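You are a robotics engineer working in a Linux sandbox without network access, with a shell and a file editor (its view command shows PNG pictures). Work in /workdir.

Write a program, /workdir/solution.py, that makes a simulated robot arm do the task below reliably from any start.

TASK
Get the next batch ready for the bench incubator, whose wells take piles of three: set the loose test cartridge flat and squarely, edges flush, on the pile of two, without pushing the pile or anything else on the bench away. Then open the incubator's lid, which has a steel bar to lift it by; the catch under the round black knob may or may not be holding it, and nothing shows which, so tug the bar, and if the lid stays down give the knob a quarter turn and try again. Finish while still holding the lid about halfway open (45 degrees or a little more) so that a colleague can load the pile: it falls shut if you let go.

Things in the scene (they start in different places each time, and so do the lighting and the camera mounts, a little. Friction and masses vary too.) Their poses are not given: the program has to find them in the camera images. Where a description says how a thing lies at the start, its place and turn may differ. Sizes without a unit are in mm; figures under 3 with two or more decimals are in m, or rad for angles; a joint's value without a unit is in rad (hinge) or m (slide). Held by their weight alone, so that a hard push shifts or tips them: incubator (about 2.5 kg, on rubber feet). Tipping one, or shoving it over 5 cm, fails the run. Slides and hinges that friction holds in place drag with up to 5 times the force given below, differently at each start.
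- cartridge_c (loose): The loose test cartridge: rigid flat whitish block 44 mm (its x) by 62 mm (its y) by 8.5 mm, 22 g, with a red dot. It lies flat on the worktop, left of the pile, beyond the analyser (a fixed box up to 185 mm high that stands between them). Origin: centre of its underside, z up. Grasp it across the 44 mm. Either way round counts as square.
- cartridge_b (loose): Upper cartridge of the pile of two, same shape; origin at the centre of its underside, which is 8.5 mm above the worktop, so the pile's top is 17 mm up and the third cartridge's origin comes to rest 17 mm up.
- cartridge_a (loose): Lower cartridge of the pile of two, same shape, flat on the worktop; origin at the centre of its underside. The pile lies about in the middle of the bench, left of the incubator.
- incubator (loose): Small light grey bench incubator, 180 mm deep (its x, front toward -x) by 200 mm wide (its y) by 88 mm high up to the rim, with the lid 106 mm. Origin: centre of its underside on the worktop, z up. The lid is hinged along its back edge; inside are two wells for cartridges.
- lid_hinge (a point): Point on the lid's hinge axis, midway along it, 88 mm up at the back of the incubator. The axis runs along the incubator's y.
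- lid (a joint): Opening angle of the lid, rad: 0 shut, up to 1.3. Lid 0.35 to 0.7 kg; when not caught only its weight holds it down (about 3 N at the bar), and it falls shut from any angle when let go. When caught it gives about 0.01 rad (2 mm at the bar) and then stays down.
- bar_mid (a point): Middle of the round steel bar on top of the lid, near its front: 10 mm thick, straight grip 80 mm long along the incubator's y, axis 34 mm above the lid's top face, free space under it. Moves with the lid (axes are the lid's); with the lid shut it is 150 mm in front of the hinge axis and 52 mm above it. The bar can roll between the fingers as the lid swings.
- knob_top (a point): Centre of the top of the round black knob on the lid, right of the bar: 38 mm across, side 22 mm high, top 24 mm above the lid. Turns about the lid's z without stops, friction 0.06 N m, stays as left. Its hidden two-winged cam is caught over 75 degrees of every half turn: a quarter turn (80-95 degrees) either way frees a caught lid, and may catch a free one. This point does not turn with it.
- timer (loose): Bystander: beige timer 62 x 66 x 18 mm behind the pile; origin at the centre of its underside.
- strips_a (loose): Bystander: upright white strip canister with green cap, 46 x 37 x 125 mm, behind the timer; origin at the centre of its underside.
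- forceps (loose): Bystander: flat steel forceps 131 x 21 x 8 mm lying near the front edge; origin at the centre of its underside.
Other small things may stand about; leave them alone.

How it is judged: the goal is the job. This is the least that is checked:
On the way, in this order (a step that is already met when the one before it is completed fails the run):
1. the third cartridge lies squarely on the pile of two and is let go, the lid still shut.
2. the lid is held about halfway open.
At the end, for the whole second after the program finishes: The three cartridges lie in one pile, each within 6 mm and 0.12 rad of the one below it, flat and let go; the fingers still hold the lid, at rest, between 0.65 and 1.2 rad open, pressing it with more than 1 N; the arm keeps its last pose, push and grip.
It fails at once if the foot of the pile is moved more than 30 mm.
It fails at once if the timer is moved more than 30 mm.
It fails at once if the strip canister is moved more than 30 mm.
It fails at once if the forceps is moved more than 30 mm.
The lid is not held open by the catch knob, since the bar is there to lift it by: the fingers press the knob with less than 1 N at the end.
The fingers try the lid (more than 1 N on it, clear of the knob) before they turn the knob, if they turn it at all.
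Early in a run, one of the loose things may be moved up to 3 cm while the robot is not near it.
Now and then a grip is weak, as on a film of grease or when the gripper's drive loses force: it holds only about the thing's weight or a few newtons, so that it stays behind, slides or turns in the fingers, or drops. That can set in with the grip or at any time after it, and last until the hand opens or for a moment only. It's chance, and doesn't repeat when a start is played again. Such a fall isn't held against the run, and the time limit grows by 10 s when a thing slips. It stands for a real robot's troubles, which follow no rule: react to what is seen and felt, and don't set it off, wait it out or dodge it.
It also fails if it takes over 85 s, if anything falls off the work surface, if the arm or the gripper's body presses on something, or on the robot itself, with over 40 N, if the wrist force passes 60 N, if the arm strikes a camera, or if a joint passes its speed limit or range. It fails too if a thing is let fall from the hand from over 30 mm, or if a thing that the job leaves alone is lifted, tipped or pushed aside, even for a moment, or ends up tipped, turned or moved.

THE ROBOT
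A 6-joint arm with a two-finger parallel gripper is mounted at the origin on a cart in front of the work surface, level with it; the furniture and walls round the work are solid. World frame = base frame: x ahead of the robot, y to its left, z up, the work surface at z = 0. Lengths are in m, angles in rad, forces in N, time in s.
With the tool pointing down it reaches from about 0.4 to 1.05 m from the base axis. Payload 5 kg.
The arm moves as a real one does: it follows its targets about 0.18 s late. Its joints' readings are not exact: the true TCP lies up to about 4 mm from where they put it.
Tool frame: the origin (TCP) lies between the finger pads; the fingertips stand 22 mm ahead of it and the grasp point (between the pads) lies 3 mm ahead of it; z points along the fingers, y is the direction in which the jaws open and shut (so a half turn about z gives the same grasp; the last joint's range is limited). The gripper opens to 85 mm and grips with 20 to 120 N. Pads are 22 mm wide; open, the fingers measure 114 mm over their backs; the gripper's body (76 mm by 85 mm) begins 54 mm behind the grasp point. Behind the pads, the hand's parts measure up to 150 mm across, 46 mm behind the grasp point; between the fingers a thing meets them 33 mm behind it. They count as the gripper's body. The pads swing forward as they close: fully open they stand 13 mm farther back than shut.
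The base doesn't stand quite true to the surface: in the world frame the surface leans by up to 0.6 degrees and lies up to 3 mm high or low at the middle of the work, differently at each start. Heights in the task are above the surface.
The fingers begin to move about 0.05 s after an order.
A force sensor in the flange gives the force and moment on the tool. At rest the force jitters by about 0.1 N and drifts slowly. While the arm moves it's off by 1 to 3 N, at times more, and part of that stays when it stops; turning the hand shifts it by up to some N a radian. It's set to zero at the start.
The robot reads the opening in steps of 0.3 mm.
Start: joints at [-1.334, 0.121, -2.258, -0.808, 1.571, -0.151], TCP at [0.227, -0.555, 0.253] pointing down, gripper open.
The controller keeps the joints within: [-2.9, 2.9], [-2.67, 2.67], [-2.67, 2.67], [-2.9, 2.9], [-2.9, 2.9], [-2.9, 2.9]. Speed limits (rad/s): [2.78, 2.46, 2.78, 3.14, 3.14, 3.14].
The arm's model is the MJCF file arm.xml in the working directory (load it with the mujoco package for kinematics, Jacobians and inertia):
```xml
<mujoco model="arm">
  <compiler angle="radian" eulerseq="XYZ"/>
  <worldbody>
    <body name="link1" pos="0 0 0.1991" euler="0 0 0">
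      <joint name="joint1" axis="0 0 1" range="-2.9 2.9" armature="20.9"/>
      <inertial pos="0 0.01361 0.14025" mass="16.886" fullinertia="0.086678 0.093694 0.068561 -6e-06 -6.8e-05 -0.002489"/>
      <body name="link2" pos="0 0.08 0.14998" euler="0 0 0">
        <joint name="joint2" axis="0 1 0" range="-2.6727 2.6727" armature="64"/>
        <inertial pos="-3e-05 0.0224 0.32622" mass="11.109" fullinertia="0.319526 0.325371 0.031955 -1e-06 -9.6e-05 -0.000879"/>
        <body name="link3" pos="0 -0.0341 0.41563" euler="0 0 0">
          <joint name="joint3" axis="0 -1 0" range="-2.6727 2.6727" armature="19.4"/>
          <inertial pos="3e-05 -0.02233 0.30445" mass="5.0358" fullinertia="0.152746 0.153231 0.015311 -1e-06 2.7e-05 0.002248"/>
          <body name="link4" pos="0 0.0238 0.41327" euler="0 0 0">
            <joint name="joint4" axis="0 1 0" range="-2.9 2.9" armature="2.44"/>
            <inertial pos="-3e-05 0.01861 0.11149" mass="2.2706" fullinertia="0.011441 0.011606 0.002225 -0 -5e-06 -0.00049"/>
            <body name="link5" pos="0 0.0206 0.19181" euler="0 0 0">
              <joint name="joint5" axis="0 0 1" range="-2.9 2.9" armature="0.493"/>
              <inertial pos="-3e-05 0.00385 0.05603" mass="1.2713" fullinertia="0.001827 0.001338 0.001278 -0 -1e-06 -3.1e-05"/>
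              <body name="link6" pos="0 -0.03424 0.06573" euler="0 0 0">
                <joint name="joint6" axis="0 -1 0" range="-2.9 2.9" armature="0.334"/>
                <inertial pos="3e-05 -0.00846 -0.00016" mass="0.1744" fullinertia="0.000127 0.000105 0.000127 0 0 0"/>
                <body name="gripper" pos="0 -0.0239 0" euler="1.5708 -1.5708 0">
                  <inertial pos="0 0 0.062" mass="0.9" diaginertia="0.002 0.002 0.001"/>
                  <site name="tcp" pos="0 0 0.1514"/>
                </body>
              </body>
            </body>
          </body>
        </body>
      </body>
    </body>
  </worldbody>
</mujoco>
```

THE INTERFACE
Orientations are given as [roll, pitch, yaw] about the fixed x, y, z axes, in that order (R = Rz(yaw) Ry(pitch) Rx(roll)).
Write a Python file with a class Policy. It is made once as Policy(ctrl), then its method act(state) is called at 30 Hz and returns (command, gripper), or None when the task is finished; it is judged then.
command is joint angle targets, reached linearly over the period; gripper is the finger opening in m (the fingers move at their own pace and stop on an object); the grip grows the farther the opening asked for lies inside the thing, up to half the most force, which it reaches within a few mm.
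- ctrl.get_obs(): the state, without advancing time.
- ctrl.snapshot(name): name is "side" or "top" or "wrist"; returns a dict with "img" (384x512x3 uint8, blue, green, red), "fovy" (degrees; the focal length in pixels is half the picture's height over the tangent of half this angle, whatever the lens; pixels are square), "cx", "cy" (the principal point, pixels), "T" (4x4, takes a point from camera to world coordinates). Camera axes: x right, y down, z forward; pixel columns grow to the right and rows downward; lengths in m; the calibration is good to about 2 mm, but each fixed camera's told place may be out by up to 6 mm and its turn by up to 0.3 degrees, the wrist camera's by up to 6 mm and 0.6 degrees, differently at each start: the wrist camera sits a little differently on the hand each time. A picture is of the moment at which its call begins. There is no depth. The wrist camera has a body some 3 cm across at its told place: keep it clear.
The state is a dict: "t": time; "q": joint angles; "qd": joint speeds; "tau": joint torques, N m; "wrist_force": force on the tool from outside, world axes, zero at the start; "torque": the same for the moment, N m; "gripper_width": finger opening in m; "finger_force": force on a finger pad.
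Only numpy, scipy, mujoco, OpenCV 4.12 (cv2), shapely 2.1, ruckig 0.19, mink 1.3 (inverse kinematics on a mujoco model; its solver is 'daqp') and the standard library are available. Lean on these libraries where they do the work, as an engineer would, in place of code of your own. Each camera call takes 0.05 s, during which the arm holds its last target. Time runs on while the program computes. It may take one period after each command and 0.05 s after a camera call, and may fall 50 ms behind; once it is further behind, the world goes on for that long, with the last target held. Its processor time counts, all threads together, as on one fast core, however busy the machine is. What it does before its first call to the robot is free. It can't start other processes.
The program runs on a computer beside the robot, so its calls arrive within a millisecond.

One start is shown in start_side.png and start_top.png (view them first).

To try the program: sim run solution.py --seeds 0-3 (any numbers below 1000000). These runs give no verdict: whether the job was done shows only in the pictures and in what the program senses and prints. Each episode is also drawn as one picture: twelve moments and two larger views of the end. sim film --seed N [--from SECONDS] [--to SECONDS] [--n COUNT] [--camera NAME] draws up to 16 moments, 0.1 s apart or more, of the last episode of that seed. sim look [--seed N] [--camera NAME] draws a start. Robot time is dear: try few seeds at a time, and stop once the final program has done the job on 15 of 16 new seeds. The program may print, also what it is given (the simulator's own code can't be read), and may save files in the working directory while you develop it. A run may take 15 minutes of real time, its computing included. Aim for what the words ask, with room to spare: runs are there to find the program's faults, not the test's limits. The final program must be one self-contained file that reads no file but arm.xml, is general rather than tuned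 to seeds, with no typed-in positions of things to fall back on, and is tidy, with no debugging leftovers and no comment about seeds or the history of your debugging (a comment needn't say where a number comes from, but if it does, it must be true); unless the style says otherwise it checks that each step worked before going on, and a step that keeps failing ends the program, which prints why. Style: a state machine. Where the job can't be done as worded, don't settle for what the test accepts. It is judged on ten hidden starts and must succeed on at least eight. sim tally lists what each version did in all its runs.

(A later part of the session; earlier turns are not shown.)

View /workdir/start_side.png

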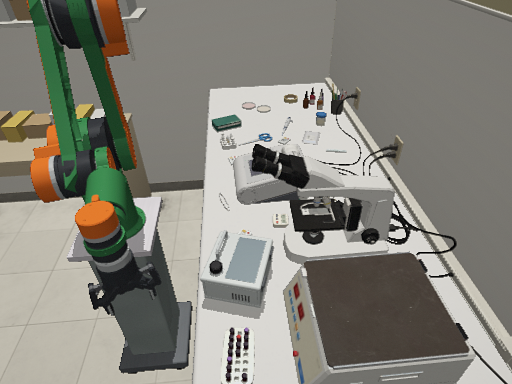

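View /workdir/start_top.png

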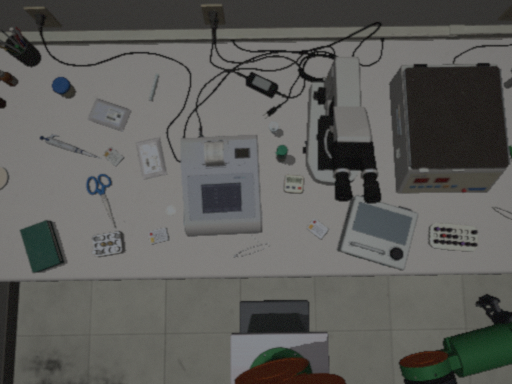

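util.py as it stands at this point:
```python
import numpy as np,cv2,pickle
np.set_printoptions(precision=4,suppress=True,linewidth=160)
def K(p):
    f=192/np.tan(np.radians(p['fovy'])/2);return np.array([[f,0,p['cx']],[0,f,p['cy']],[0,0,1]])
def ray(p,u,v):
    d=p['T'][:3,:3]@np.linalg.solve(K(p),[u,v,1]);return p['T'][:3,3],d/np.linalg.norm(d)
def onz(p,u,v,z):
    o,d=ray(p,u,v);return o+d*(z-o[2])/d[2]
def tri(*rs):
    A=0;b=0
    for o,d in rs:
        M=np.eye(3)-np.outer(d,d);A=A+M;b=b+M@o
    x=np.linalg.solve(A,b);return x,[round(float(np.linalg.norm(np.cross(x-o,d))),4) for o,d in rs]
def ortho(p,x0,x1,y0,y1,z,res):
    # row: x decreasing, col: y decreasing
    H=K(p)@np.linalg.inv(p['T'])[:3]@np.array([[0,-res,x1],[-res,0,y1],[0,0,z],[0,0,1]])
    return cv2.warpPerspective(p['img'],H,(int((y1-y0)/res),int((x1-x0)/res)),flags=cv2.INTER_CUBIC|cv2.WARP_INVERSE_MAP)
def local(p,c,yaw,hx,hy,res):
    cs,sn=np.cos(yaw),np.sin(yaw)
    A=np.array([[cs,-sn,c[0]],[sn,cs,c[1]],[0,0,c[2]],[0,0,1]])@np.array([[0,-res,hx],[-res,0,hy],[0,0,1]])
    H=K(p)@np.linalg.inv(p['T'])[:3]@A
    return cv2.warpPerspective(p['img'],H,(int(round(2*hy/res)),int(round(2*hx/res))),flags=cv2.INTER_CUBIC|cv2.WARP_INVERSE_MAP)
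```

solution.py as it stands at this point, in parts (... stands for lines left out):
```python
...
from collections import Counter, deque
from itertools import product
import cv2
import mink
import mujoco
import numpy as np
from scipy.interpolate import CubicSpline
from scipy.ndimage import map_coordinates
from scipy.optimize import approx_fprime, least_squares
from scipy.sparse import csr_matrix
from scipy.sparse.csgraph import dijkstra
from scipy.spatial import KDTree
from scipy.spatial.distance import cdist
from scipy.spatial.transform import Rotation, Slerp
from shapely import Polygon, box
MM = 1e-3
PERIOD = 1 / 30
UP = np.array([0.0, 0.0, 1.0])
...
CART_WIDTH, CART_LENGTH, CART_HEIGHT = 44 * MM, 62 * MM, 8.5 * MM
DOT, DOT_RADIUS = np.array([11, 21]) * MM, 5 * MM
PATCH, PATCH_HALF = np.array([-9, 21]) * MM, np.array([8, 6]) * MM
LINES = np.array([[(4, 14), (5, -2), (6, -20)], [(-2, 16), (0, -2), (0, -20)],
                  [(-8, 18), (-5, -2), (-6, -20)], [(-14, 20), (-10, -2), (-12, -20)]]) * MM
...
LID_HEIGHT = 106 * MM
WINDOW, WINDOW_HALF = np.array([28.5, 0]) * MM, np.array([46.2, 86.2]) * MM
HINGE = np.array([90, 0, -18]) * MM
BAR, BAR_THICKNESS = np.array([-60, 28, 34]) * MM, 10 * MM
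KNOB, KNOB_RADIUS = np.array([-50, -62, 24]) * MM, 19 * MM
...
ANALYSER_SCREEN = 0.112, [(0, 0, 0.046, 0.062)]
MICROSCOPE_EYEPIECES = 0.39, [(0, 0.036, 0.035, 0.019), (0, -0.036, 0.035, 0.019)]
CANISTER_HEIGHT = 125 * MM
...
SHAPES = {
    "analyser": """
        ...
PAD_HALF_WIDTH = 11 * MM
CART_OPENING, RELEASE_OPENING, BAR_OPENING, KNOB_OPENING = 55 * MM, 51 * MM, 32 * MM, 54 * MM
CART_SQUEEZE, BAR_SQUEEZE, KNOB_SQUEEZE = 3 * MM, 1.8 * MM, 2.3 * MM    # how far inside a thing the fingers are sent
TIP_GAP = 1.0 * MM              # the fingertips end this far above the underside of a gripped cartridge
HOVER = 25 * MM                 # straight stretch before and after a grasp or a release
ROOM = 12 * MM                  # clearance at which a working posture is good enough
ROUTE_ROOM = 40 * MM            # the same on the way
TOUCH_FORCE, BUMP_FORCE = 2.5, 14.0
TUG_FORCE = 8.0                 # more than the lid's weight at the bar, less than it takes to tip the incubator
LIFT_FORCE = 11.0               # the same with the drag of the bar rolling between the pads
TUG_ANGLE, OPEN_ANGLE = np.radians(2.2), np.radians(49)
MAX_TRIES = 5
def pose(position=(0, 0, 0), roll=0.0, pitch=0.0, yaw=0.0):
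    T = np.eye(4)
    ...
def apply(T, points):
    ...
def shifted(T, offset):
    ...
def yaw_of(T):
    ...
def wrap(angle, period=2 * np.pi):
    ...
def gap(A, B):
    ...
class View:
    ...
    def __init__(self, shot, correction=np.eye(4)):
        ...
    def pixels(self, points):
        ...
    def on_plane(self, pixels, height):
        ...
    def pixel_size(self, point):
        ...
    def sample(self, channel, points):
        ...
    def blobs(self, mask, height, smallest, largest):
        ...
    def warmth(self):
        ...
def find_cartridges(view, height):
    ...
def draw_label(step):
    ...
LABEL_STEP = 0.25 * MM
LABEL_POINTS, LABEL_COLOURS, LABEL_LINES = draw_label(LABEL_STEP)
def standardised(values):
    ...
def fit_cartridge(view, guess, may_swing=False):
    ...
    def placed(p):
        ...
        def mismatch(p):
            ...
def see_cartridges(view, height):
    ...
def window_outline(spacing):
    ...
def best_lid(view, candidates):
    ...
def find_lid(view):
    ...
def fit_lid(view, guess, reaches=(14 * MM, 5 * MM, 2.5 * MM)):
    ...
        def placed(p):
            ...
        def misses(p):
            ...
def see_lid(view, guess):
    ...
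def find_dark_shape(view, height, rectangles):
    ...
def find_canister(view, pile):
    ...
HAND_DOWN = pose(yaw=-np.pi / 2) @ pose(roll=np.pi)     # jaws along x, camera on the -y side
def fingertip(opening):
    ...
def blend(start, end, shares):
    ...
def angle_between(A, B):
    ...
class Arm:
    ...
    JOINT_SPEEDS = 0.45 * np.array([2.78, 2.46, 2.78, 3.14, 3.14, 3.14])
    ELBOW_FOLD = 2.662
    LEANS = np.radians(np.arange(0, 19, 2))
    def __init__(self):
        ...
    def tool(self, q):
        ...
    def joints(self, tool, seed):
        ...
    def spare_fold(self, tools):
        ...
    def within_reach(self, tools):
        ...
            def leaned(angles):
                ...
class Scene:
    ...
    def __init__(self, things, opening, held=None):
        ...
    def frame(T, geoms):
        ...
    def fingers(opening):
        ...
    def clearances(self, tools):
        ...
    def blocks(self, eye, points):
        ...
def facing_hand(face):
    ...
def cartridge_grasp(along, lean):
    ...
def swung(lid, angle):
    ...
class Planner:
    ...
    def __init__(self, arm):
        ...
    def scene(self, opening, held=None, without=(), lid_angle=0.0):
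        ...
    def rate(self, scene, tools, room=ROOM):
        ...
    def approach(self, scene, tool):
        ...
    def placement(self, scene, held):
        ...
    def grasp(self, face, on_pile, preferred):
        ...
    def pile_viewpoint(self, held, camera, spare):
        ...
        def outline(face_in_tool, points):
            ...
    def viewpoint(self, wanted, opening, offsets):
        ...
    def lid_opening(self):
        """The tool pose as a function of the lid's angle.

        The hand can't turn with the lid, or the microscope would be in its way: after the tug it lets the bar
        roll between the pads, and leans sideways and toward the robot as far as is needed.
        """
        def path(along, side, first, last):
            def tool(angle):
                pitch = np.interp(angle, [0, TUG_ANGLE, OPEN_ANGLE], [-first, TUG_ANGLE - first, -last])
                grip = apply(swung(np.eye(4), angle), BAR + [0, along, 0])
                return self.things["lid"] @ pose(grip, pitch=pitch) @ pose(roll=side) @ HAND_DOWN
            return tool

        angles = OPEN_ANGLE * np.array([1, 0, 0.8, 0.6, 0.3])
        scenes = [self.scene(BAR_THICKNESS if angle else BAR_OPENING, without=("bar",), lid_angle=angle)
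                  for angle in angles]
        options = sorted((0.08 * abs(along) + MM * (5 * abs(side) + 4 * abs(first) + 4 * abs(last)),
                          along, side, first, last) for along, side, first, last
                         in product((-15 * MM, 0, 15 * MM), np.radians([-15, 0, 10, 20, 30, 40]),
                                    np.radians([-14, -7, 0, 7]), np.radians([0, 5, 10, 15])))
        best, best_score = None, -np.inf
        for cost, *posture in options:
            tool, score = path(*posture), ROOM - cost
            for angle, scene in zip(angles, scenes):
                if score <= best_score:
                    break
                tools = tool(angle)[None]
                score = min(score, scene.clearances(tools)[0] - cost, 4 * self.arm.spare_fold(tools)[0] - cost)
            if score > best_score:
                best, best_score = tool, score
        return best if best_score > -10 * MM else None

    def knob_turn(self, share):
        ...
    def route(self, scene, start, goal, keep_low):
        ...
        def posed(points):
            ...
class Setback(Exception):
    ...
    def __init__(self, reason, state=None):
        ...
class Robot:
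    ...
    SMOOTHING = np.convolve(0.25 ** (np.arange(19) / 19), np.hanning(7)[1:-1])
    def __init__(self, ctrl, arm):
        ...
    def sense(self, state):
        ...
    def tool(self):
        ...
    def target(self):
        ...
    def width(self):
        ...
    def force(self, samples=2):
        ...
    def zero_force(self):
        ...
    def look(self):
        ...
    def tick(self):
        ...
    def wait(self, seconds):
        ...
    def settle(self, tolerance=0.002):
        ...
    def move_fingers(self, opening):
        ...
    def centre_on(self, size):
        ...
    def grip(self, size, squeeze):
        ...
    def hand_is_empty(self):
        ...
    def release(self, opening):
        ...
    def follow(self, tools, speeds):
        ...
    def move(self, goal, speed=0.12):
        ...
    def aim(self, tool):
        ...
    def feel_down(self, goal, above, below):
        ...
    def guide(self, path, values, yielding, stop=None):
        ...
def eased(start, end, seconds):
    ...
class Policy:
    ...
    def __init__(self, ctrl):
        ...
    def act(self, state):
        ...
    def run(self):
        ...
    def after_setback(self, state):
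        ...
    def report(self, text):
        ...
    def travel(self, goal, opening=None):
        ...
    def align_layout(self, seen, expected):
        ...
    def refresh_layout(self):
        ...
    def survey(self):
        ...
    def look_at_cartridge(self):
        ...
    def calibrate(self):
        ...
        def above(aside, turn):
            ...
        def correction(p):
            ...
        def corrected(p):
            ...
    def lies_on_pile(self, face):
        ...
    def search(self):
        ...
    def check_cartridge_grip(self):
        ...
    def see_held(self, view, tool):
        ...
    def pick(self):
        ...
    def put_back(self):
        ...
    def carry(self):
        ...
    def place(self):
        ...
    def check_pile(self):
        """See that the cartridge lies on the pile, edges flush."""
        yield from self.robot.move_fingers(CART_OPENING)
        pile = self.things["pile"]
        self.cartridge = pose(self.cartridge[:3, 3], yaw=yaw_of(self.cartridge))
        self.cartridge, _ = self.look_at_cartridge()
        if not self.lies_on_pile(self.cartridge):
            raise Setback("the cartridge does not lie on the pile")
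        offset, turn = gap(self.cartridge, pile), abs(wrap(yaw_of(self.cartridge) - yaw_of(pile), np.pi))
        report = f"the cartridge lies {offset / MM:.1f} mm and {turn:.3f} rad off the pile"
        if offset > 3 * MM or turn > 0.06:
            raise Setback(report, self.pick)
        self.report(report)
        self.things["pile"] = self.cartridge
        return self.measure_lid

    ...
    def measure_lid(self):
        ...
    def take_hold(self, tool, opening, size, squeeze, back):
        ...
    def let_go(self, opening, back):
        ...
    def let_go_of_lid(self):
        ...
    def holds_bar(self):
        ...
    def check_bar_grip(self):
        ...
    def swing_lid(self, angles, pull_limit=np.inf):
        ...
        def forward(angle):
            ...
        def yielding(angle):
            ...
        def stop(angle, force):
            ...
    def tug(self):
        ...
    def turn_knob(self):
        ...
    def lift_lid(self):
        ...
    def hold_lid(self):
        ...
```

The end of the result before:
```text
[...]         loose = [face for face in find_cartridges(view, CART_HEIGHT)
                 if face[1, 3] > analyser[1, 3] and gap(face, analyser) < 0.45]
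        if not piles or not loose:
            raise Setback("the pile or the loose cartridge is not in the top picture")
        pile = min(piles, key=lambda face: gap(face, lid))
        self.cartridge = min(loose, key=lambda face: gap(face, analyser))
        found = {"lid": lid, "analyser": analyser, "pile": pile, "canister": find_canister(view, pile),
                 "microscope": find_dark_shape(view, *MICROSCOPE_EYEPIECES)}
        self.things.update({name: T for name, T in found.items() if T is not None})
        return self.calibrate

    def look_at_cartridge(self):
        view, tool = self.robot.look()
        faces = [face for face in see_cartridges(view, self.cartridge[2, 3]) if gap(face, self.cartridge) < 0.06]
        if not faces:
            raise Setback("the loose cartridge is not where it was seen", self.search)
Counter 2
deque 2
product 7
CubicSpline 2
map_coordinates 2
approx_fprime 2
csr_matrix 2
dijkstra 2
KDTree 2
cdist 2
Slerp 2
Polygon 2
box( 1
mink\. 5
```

```bash
cd /workdir && python - <<'E'
s=open('solution.py').read()
a="        self.cartridge = pose(self.cartridge[:3, 3], yaw=yaw_of(self.cartridge))\n"
assert s.count(a)==1
open('solution.py','w').write(s.replace(a,''))
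E
sim run solution.py --seeds 1000-1003
```

```text
seed 1000: ran (42.21 s, 2.04 s of it while the program computed)
  peaks (forces smoothed over 0.04 s; joint_speed as a share of its limit): {'wrist_N': 17.74, 'joint_speed': 0.44}
  printed:
    28.3 s: the cartridge lies 0.6 mm and 0.006 rad off the pile
    40.9 s: holding the lid 49 degrees open
seed 1001: ran (55.91 s, 1.88 s of it while the program computed)
  peaks (forces smoothed over 0.04 s; joint_speed as a share of its limit): {'wrist_N': 14.18, 'joint_speed': 0.44}
  printed:
    26.3 s: the cartridge lies 1.0 mm and 0.012 rad off the pile
    33.4 s: the catch holds the lid
    54.6 s: holding the lid 49 degrees open
seed 1002: ran (59.43 s, 2.13 s of it while the program computed)
  peaks (forces smoothed over 0.04 s; joint_speed as a share of its limit): {'wrist_N': 29.07, 'joint_speed': 0.45}
  printed:
    30.2 s: the cartridge lies 0.6 mm and 0.001 rad off the pile
    37.1 s: the catch holds the lid
    58.1 s: holding the lid 49 degrees open
seed 1003: ran (42.42 s, 2.38 s of it while the program computed)
  peaks (forces smoothed over 0.04 s; joint_speed as a share of its limit): {'wrist_N': 21.25, 'joint_speed': 0.44}
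  printed:
    27.6 s: the cartridge lies 0.9 mm and 0.002 rad off the pile
    41.1 s: holding the lid 49 degrees open
seed 1000 drawn, picture: /workdir/pics/film_30_1000.png
seed 1001 drawn, picture: /workdir/pics/film_30_1001.png
seed 1002 drawn, picture: /workdir/pics/film_30_1002.png
seed 1003 drawn, picture: /workdir/pics/film_30_1003.png
4 run
```

View /workdir/pics/film_30_1002.png

View /workdir/pics/film_30_1000.png

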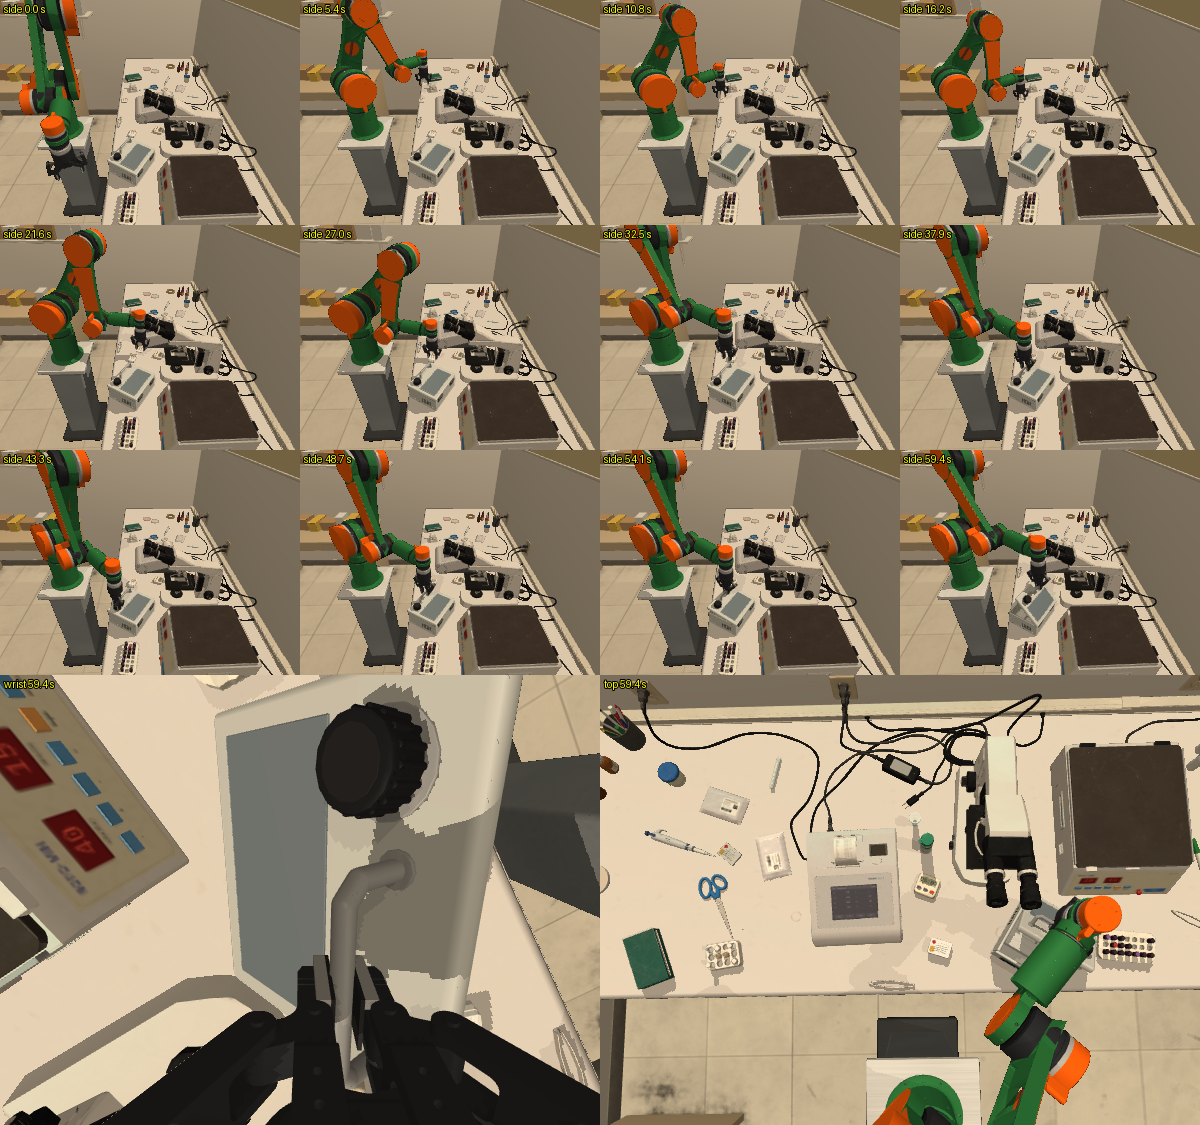

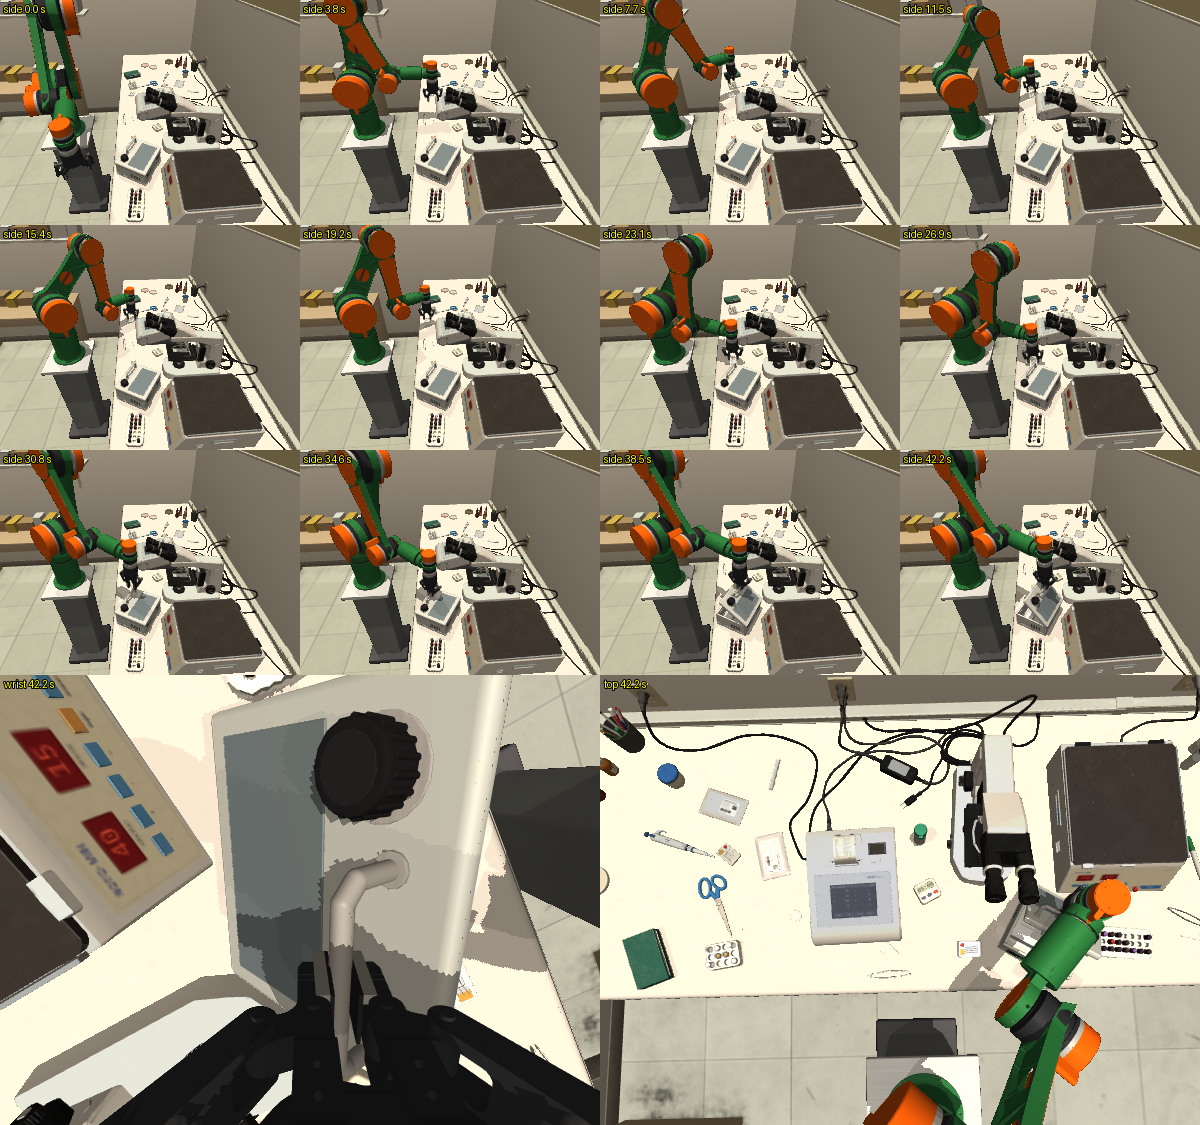

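```bash
cd /workdir && sim run solution.py --seeds 1004-1009
```

```text
seed 1004: ran (59.38 s, 4.05 s of it while the program computed)
  peaks (forces smoothed over 0.04 s; joint_speed as a share of its limit): {'wrist_N': 25.27, 'joint_speed': 0.45}
  printed:
    29.9 s: the cartridge lies 0.5 mm and 0.006 rad off the pile
    37.1 s: the catch holds the lid
    58.1 s: holding the lid 49 degrees open
seed 1005: ran (45.58 s, 3.88 s of it while the program computed)
  peaks (forces smoothed over 0.04 s; joint_speed as a share of its limit): {'wrist_N': 22.7, 'joint_speed': 0.44}
  printed:
    30.4 s: the cartridge lies 0.7 mm and 0.004 rad off the pile
    44.3 s: holding the lid 49 degrees open
seed 1006: ran (57.72 s, 4.12 s of it while the program computed)
  peaks (forces smoothed over 0.04 s; joint_speed as a share of its limit): {'wrist_N': 18.82, 'joint_speed': 0.44}
  printed:
    28.6 s: the cartridge lies 0.4 mm and 0.005 rad off the pile
    35.5 s: the catch holds the lid
    56.4 s: holding the lid 49 degrees open
seed 1007: ran (61.78 s, 5.25 s of it while the program computed)
  peaks (forces smoothed over 0.04 s; joint_speed as a share of its limit): {'wrist_N': 14.94, 'joint_speed': 0.44}
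  printed:
    32.0 s: the cartridge lies 0.4 mm and 0.004 rad off the pile
    39.6 s: the catch holds the lid
    60.5 s: holding the lid 49 degrees open
seed 1008: ran (59.86 s, 2.39 s of it while the program computed)
  peaks (forces smoothed over 0.04 s; joint_speed as a share of its limit): {'wrist_N': 13.55, 'joint_speed': 0.44}
  printed:
    29.6 s: the cartridge lies 0.6 mm and 0.004 rad off the pile
    37.2 s: the catch holds the lid
    58.6 s: holding the lid 49 degrees open
seed 1009: ran (44.91 s, 3.24 s of it while the program computed)
  peaks (forces smoothed over 0.04 s; joint_speed as a share of its limit): {'wrist_N': 16.33, 'joint_speed': 0.44}
  printed:
    30.1 s: the cartridge lies 0.5 mm and 0.003 rad off the pile
    43.6 s: holding the lid 49 degrees open
seed 1004 drawn, picture: /workdir/pics/film_36_1004.png
seed 1005 drawn, picture: /workdir/pics/film_36_1005.png
seed 1006 drawn, picture: /workdir/pics/film_36_1006.png
seed 1007 drawn, picture: /workdir/pics/film_36_1007.png
seed 1008 drawn, picture: /workdir/pics/film_36_1008.png
seed 1009 drawn, picture: /workdir/pics/film_36_1009.png
6 run
```

```bash
cd /workdir && sim run solution.py --seeds 1010-1015; sim tally | tail -4
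```

```text
seed 1010: ran (58.03 s, 1.86 s of it while the program computed)
  peaks (forces smoothed over 0.04 s; joint_speed as a share of its limit): {'wrist_N': 15.8, 'joint_speed': 0.44}
  printed:
    27.9 s: the cartridge lies 0.3 mm and 0.006 rad off the pile
    35.4 s: the catch holds the lid
    56.7 s: holding the lid 49 degrees open
seed 1011: ran (40.45 s, 1.45 s of it while the program computed)
  peaks (forces smoothed over 0.04 s; joint_speed as a share of its limit): {'wrist_N': 16.29, 'joint_speed': 0.44}
  printed:
    26.3 s: the cartridge lies 0.2 mm and 0.008 rad off the pile
    39.1 s: holding the lid 49 degrees open
seed 1012: ran (57.23 s, 2.23 s of it while the program computed)
  peaks (forces smoothed over 0.04 s; joint_speed as a share of its limit): {'wrist_N': 27.85, 'joint_speed': 0.44}
  printed:
    27.4 s: the cartridge lies 0.4 mm and 0.006 rad off the pile
    34.9 s: the catch holds the lid
    55.9 s: holding the lid 49 degrees open
seed 1013: ran (41.03 s, 0.83 s of it while the program computed)
  peaks (forces smoothed over 0.04 s; joint_speed as a share of its limit): {'wrist_N': 22.89, 'joint_speed': 0.44}
  printed:
    26.4 s: the cartridge lies 0.3 mm and 0.005 rad off the pile
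    39.7 s: holding the lid 49 degrees open
seed 1014: ran (35.73 s, 1.96 s of it while the program computed)
  peaks (forces smoothed over 0.04 s; joint_speed as a share of its limit): {'wrist_N': 17.11, 'joint_speed': 0.44}
  printed:
    26.9 s: the cartridge lies 0.8 mm and 0.000 rad off the pile
    29.1 s: measure_lid: there is no room for the hand to open the lid
    30.3 s: measure_lid: there is no room for the hand to open the lid
    31.6 s: measure_lid: there is no room for the hand to open the lid
    32.8 s: measure_lid: there is no room for the hand to open the lid
    34.2 s: measure_lid: there is no room for the hand to open the lid
    34.2 s: giving up, because measure_lid keeps failing
seed 1015: ran (40.83 s, 1.32 s of it while the program computed)
  peaks (forces smoothed over 0.04 s; joint_speed as a share of its limit): {'wrist_N': 17.03, 'joint_speed': 0.44}
  printed:
    26.4 s: the cartridge lies 1.5 mm and 0.003 rad off the pile
    39.5 s: holding the lid 49 degrees open
seed 1010 drawn, picture: /workdir/pics/film_42_1010.png
seed 1011 drawn, picture: /workdir/pics/film_42_1011.png
seed 1012 drawn, picture: /workdir/pics/film_42_1012.png
seed 1013 drawn, picture: /workdir/pics/film_42_1013.png
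seed 1014 drawn, picture: /workdir/pics/film_42_1014.png
seed 1015 drawn, picture: /workdir/pics/film_42_1015.png
6 run
version 11, inj3.py: 1 runs, on seeds 57; peak wrist force 13 N, highest fall 0 mm, largest shift of a thing to be left alone 0 mm
version 12, dbg.py: 2 runs, on seeds 34,52; peak wrist force 28 N, highest fall 0 mm, largest shift of a thing to be left alone 0 mm
version 13, inj4.py: 1 runs, on seeds 1; peak wrist force 21 N, highest fall 0 mm, largest shift of a thing to be left alone 0 mm
version 14, solution.py as it stands: 16 runs, on seeds 1000-1015; peak wrist force 29 N, highest fall 0 mm, largest shift of a thing to be left alone 0 mm
```

View /workdir/pics/film_42_1014.png

```bash
cd /workdir && python - <<'E'
import cv2,glob,numpy as np
t=[]
for s in range(1000,1016):
    f=sorted(glob.glob(f'pics/film_*_{s}.png'))[-1]
    im=cv2.imread(f)
    a=im[675+130:675+350,600+250:600+550]
    b=im[450+60:450+220,900+70:900+200]
    b=cv2.resize(b,(179,220))
    c=np.hstack([a,b]); cv2.putText(c,str(s),(3,18),0,0.6,(0,0,255),2); t.append(c)
cv2.imwrite('m.png',np.vstack([np.hstack(t[i:i+4]) for i in range(0,16,4)]))
E
cat offline.py | head -80; ls tops | head -3; cat a.py
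```

View /workdir/m.png

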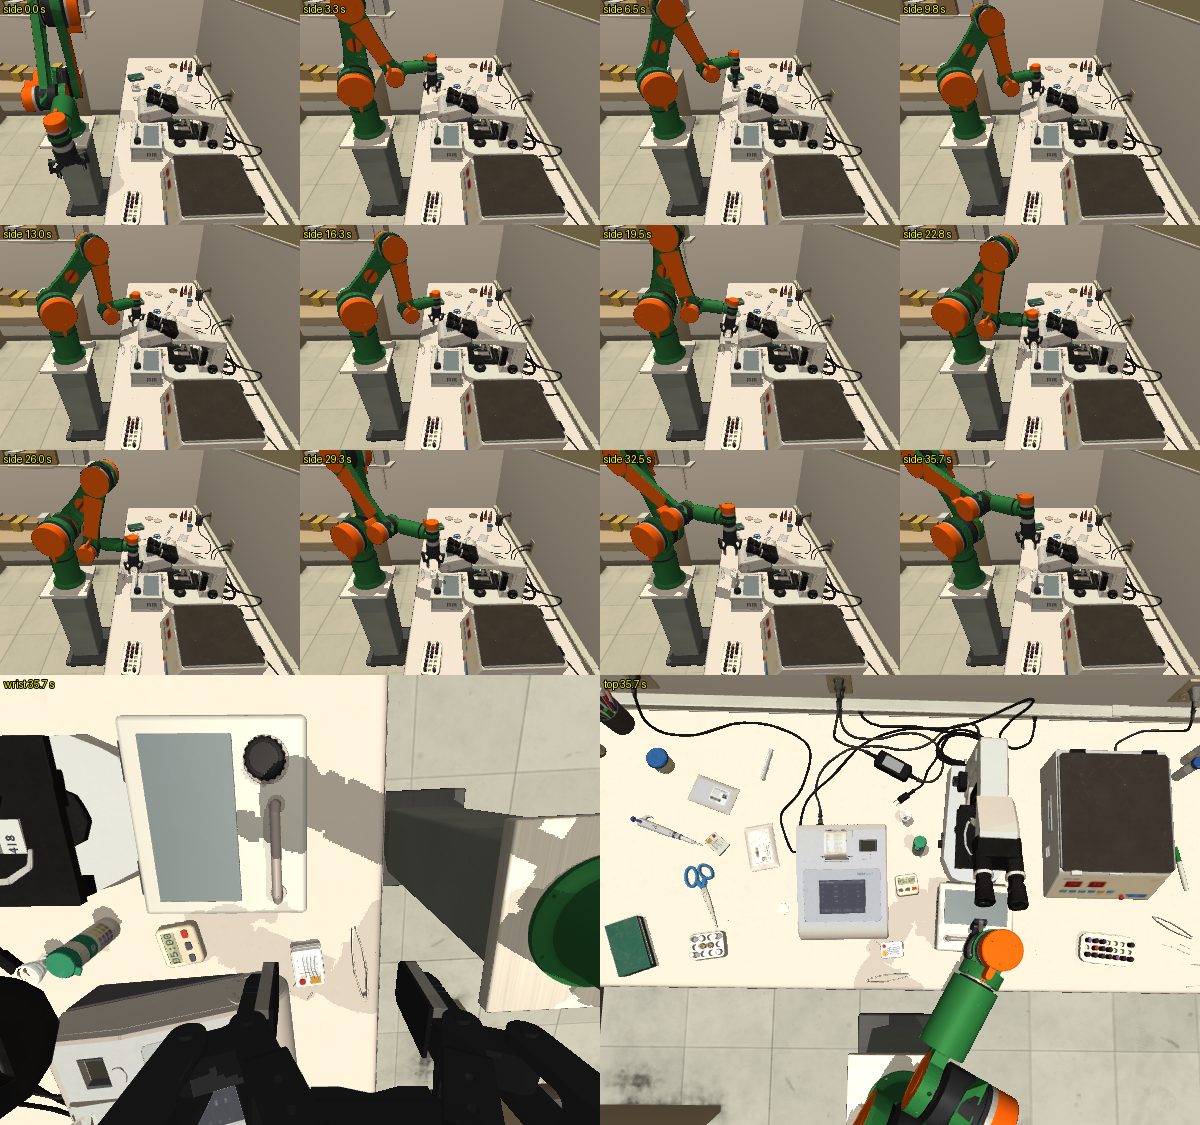

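```text
from util import *
from solution import *
import time,sys
tops=pickle.load(open('data/tops.pkl','rb'))
CAM=np.array([[0,-.9469,-.3214,.082],[1,0,0,-.0163],[0,-.3214,.9469,-.1198],[0,0,0,1]])
class C:
    def snapshot(s,n):return s.t
q0=np.array([-1.334,0.121,-2.258,-0.808,1.571,-0.151])
canvas=[]
for i in (map(int,sys.argv[1:]) if sys.argv[1:] else range(60)):
    c=C();c.t=tops[i];P=Policy(c);list(P.survey());pl=P.planner;arm=P.arm;t0=time.process_time();q=q0;out=[];worst=[0,0]
    def rt(a,b,op,held=None):
        global q
        T,room=pl.route(pl.scene(op,held),a,b,held is not None);T=arm.within_reach(T)[0]
        for x in T:
            q=arm.joints(x,q);worst[0]=max(worst[0],np.abs(arm.tool(q)-x).max());worst[1]=max(worst[1],abs(q[5]))
        if room.min()<.008 and sys.argv[1:]:
            k=room.argmin();sc=pl.scene(op,held);sc.clearances([T[k]]);print((room*1000).round(),T[k][:3,3],[(c.geom1,c.geom2,sc.model.geom_type[c.geom1],sc.model.geom_type[c.geom2],round(c.dist,3)) for c in sc.data.contact if c.dist<.008])
        out.append('%3.0f'%(room.min()*1000));return T
    face=facing_hand(P.cartridge)
    v1=face@pose([0,.07,.13])@HAND_DOWN;v2=face@pose([0,0,.13])@HAND_DOWN;out.append('%3.0f'%(1e3*pl.scene(.055).clearances(blend(v2,v2@pose(yaw=-1.13),[0,.3,.6,1])).min()))
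    rt(arm.tool(q0),v1,.085);g=pl.grasp(face,False,0);held=np.linalg.inv(g)@face;G=np.linalg.inv(held)
    rt(v2,shifted(g,HOVER*UP),.055);pk=pl.approach(pl.scene(.055),g)[0]
    pv=pl.pile_viewpoint(held,CAM,.012);T=rt(shifted(g,.035*UP),pv,.044,held)
    sc=pl.scene(.051,without=('pile',));_,pp=pl.placement(sc,held);ap=pl.approach(sc,pp)
    rt(pv,shifted(pp,HOVER*UP),.044,held)
    lid=P.things['lid'];wanted = lid @ pose([BAR[0], 0.05, 0.11]) @ HAND_DOWN
    lv=pl.viewpoint(wanted,.055,[lid[:3, :3] @ o for o in product((0.02, 0, -0.02, -0.04, -0.06), (0, 0.03), (0, 0.03))])
    rt(arm.within_reach([shifted(pp,HOVER*UP)])[0][0],lv,.055);bp=pl.lid_opening();pre=bp(0)@pose([0,0,-.035])
    rt(arm.within_reach([lv])[0][0],pre,.032);k=pl.knob_turn;rt(pre,k(0)@pose([0,0,-.025]),.054);rt(k(1)@pose([0,0,-.035]),pre,.054)
    lr=min(pl.scene(.01,without=('bar',),lid_angle=a).clearances([bp(a)])[0] for a in np.linspace(0,OPEN_ANGLE,12))
    kr=pl.rate(pl.scene(.054,without=('knob',)),[k(u) for u in(0,.5,1)],.04)
    print(i,'routes',*out,'| s%3.0f lean%3.0f pick%3.0f place%3.0f tilt%3.0f'%((G@[0,0,.02,1])[1]*1e3,np.degrees(np.arcsin(-G[1,2])),pk*1e3,ap[0]*1e3,np.degrees(angle_between(arm.within_reach([pp])[0][0]@held,np.eye(4)))),
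      'view',((np.linalg.inv(P.things['pile'])@pv@held)[:3,3]*1e3).round(),'bar',np.round([c.cell_contents*57.3 for n,c in zip(bp.__code__.co_freevars,bp.__closure__) if n!='self']),'%3.0f'%(lr*1e3),'knob %3.0f %2.0f'%(kr[0].min()*1e3,kr[1].max()*57),'ik %.4f %.2f'%tuple(worst),'%.1fs'%(time.process_time()-t0))
    if len(sys.argv)>1:print((T[::4,:3,3].T*1000).round())
0.png
1.png
10.png
from util import *
import time
src=open('solution.py').read().replace("    return candidates[scores.argmax()]","    SC.append(scores.max());SC.append(-scores[np.linalg.norm(candidates[:,:2,3]-candidates[scores.argmax(),:2,3],axis=1)>.05].max(initial=0))\n    return candidates[scores.argmax()]").replace("    return pose([x[best]","    SC.append(scores[best])\n    return pose([x[best]")
SC=[];exec(src)
t=pickle.load(open('data/p0.pkl','rb'))['top']
class C:
    def snapshot(s,n):return s.t
R=[];S=[];N=[];tm=[]
for i in [*range(60),*range(200,300)]:
    c=C();c.t=dict(t,img=cv2.imread(f'tops/{i}.png'));P=Policy(c);SC.clear();t0=time.process_time()
    try:list(P.survey())
    except Setback as e:print(i,e);continue
    tm.append(time.process_time()-t0)
    if len(P.things)<5:print(i,P.things.keys());continue
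    S.append(list(SC));cs=[x for x in find_cartridges(View(c.t),.012) if .3<x[0,3]<.72 and -.4<x[1,3]<.7]
    if len(cs)!=2:print(i,[x[:2,3].round(2) for x in cs])
    A=np.linalg.inv(P.things['analyser']);R.append(np.r_[i,np.concatenate([(A@T)[:2,3] for T in(P.cartridge,P.things['pile'],P.things['lid'],P.things['microscope'],P.things['canister'])]),yaw_of(P.things['lid']),yaw_of(P.things['pile']),yaw_of(P.cartridge)])
R=np.array(R);print(len(R),max(tm));print(R.min(0).round(2));print(R.max(0).round(2));print(np.sort(S,axis=0)[:6].T)
S=np.array(S);print(np.sort(S[:,0]+S[:,1])[:8],np.sort(tm)[[80,-3,-2,-1]])
```

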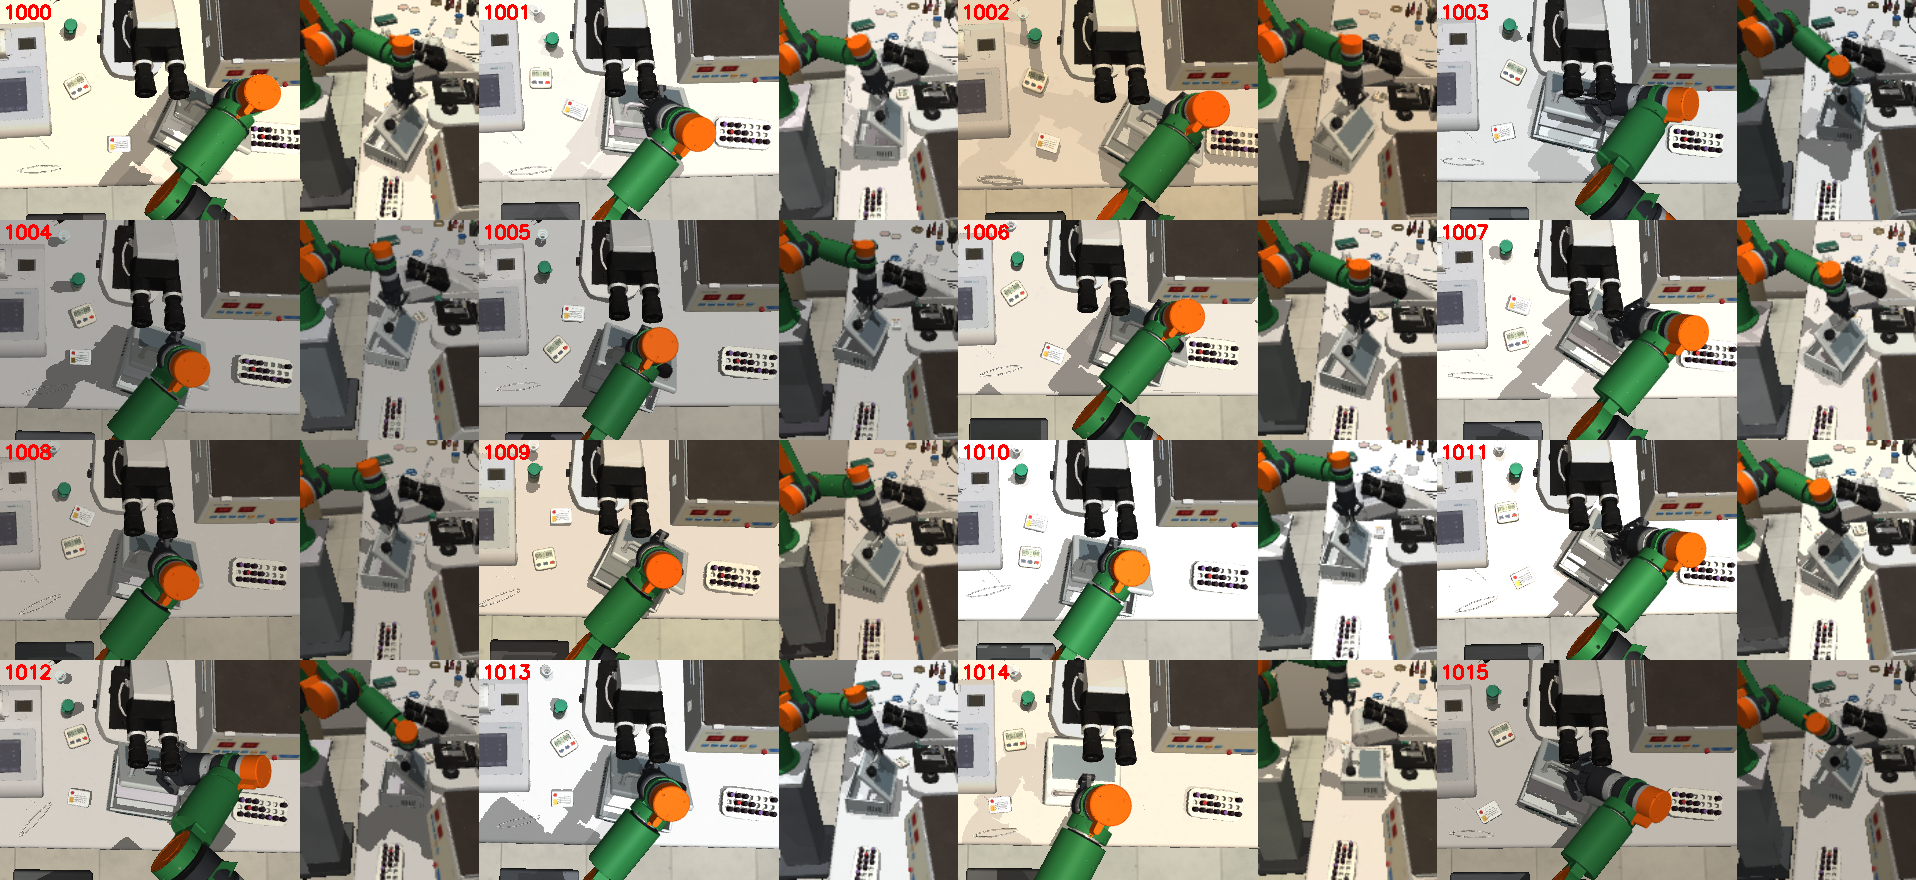

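```bash
cd /workdir && sim look --seed 1014 --camera top; cat > c.py <<'E'
from util import *
import glob,sys
src=open('solution.py').read().replace("        return best if best_score > -10 * MM else None","        return best,best_score")
exec(src)
t=pickle.load(open('data/p0.pkl','rb'))['top']
class C:
    def snapshot(s,n):return s.t
R=[]
for i in [*range(60),*range(200,300)]:
    c=C();c.t=dict(t,img=cv2.imread(f'tops/{i}.png'));P=Policy(c);list(P.survey())
    b,s=P.planner.lid_opening();L=P.things['lid']
    R.append((round(s*1e3,1),i,L[:2,3].round(3),round(yaw_of(L),2),P.things['microscope'][:2,3].round(3),np.round([c.cell_contents*57.3 for n,c in zip(b.__code__.co_freevars,b.__closure__) if n!='self'])))
for r in sorted(R,key=lambda r:r[0])[:14]:print(*r)
E
python c.py; ls -t pics | head -2
```

```text
picture: /workdir/pics/look_178.png
-19.8 229 [ 0.555 -0.153] -0.14 [ 0.587 -0.183] [  0.   0.  15. -15.]
-13.8 219 [ 0.561 -0.167] 0.07 [ 0.583 -0.163] [-1.  0. 15. 40.]
-11.4 212 [ 0.577 -0.192] 0.0 [ 0.595 -0.185] [-1.  0. 15. 40.]
-2.0 1 [ 0.555 -0.172] -0.14 [ 0.597 -0.169] [-1.  0. 15. 40.]
4.2 32 [ 0.551 -0.192] -0.17 [ 0.577 -0.165] [-1.  0. 10. 40.]
4.5 242 [ 0.548 -0.18 ] -0.45 [ 0.603 -0.181] [-1.  0.  5. 40.]
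4.5 257 [ 0.515 -0.188] -0.07 [ 0.575 -0.169] [-1.  0.  5. 40.]
4.7 7 [ 0.545 -0.17 ] -0.45 [ 0.593 -0.163] [-1.  0.  0. 40.]
5.1 299 [ 0.58  -0.236] -0.03 [ 0.599 -0.181] [ 0.  0. 10. 40.]
5.8 249 [ 0.514 -0.14 ] -0.45 [ 0.595 -0.161] [ 0.  0. 15. 20.]
5.9 4 [ 0.504 -0.202] -0.49 [ 0.569 -0.169] [ 0.  0.  0. 40.]
5.9 6 [ 0.545 -0.213] -0.17 [ 0.585 -0.165] [ 0.  0.  0. 40.]
5.9 9 [ 0.548 -0.241] -0.24 [ 0.585 -0.183] [ 0.  0.  0. 40.]
5.9 13 [ 0.534 -0.224] -0.49 [ 0.597 -0.179] [ 0.  0.  0. 40.]
look_178.png
film_42_1015.png
```

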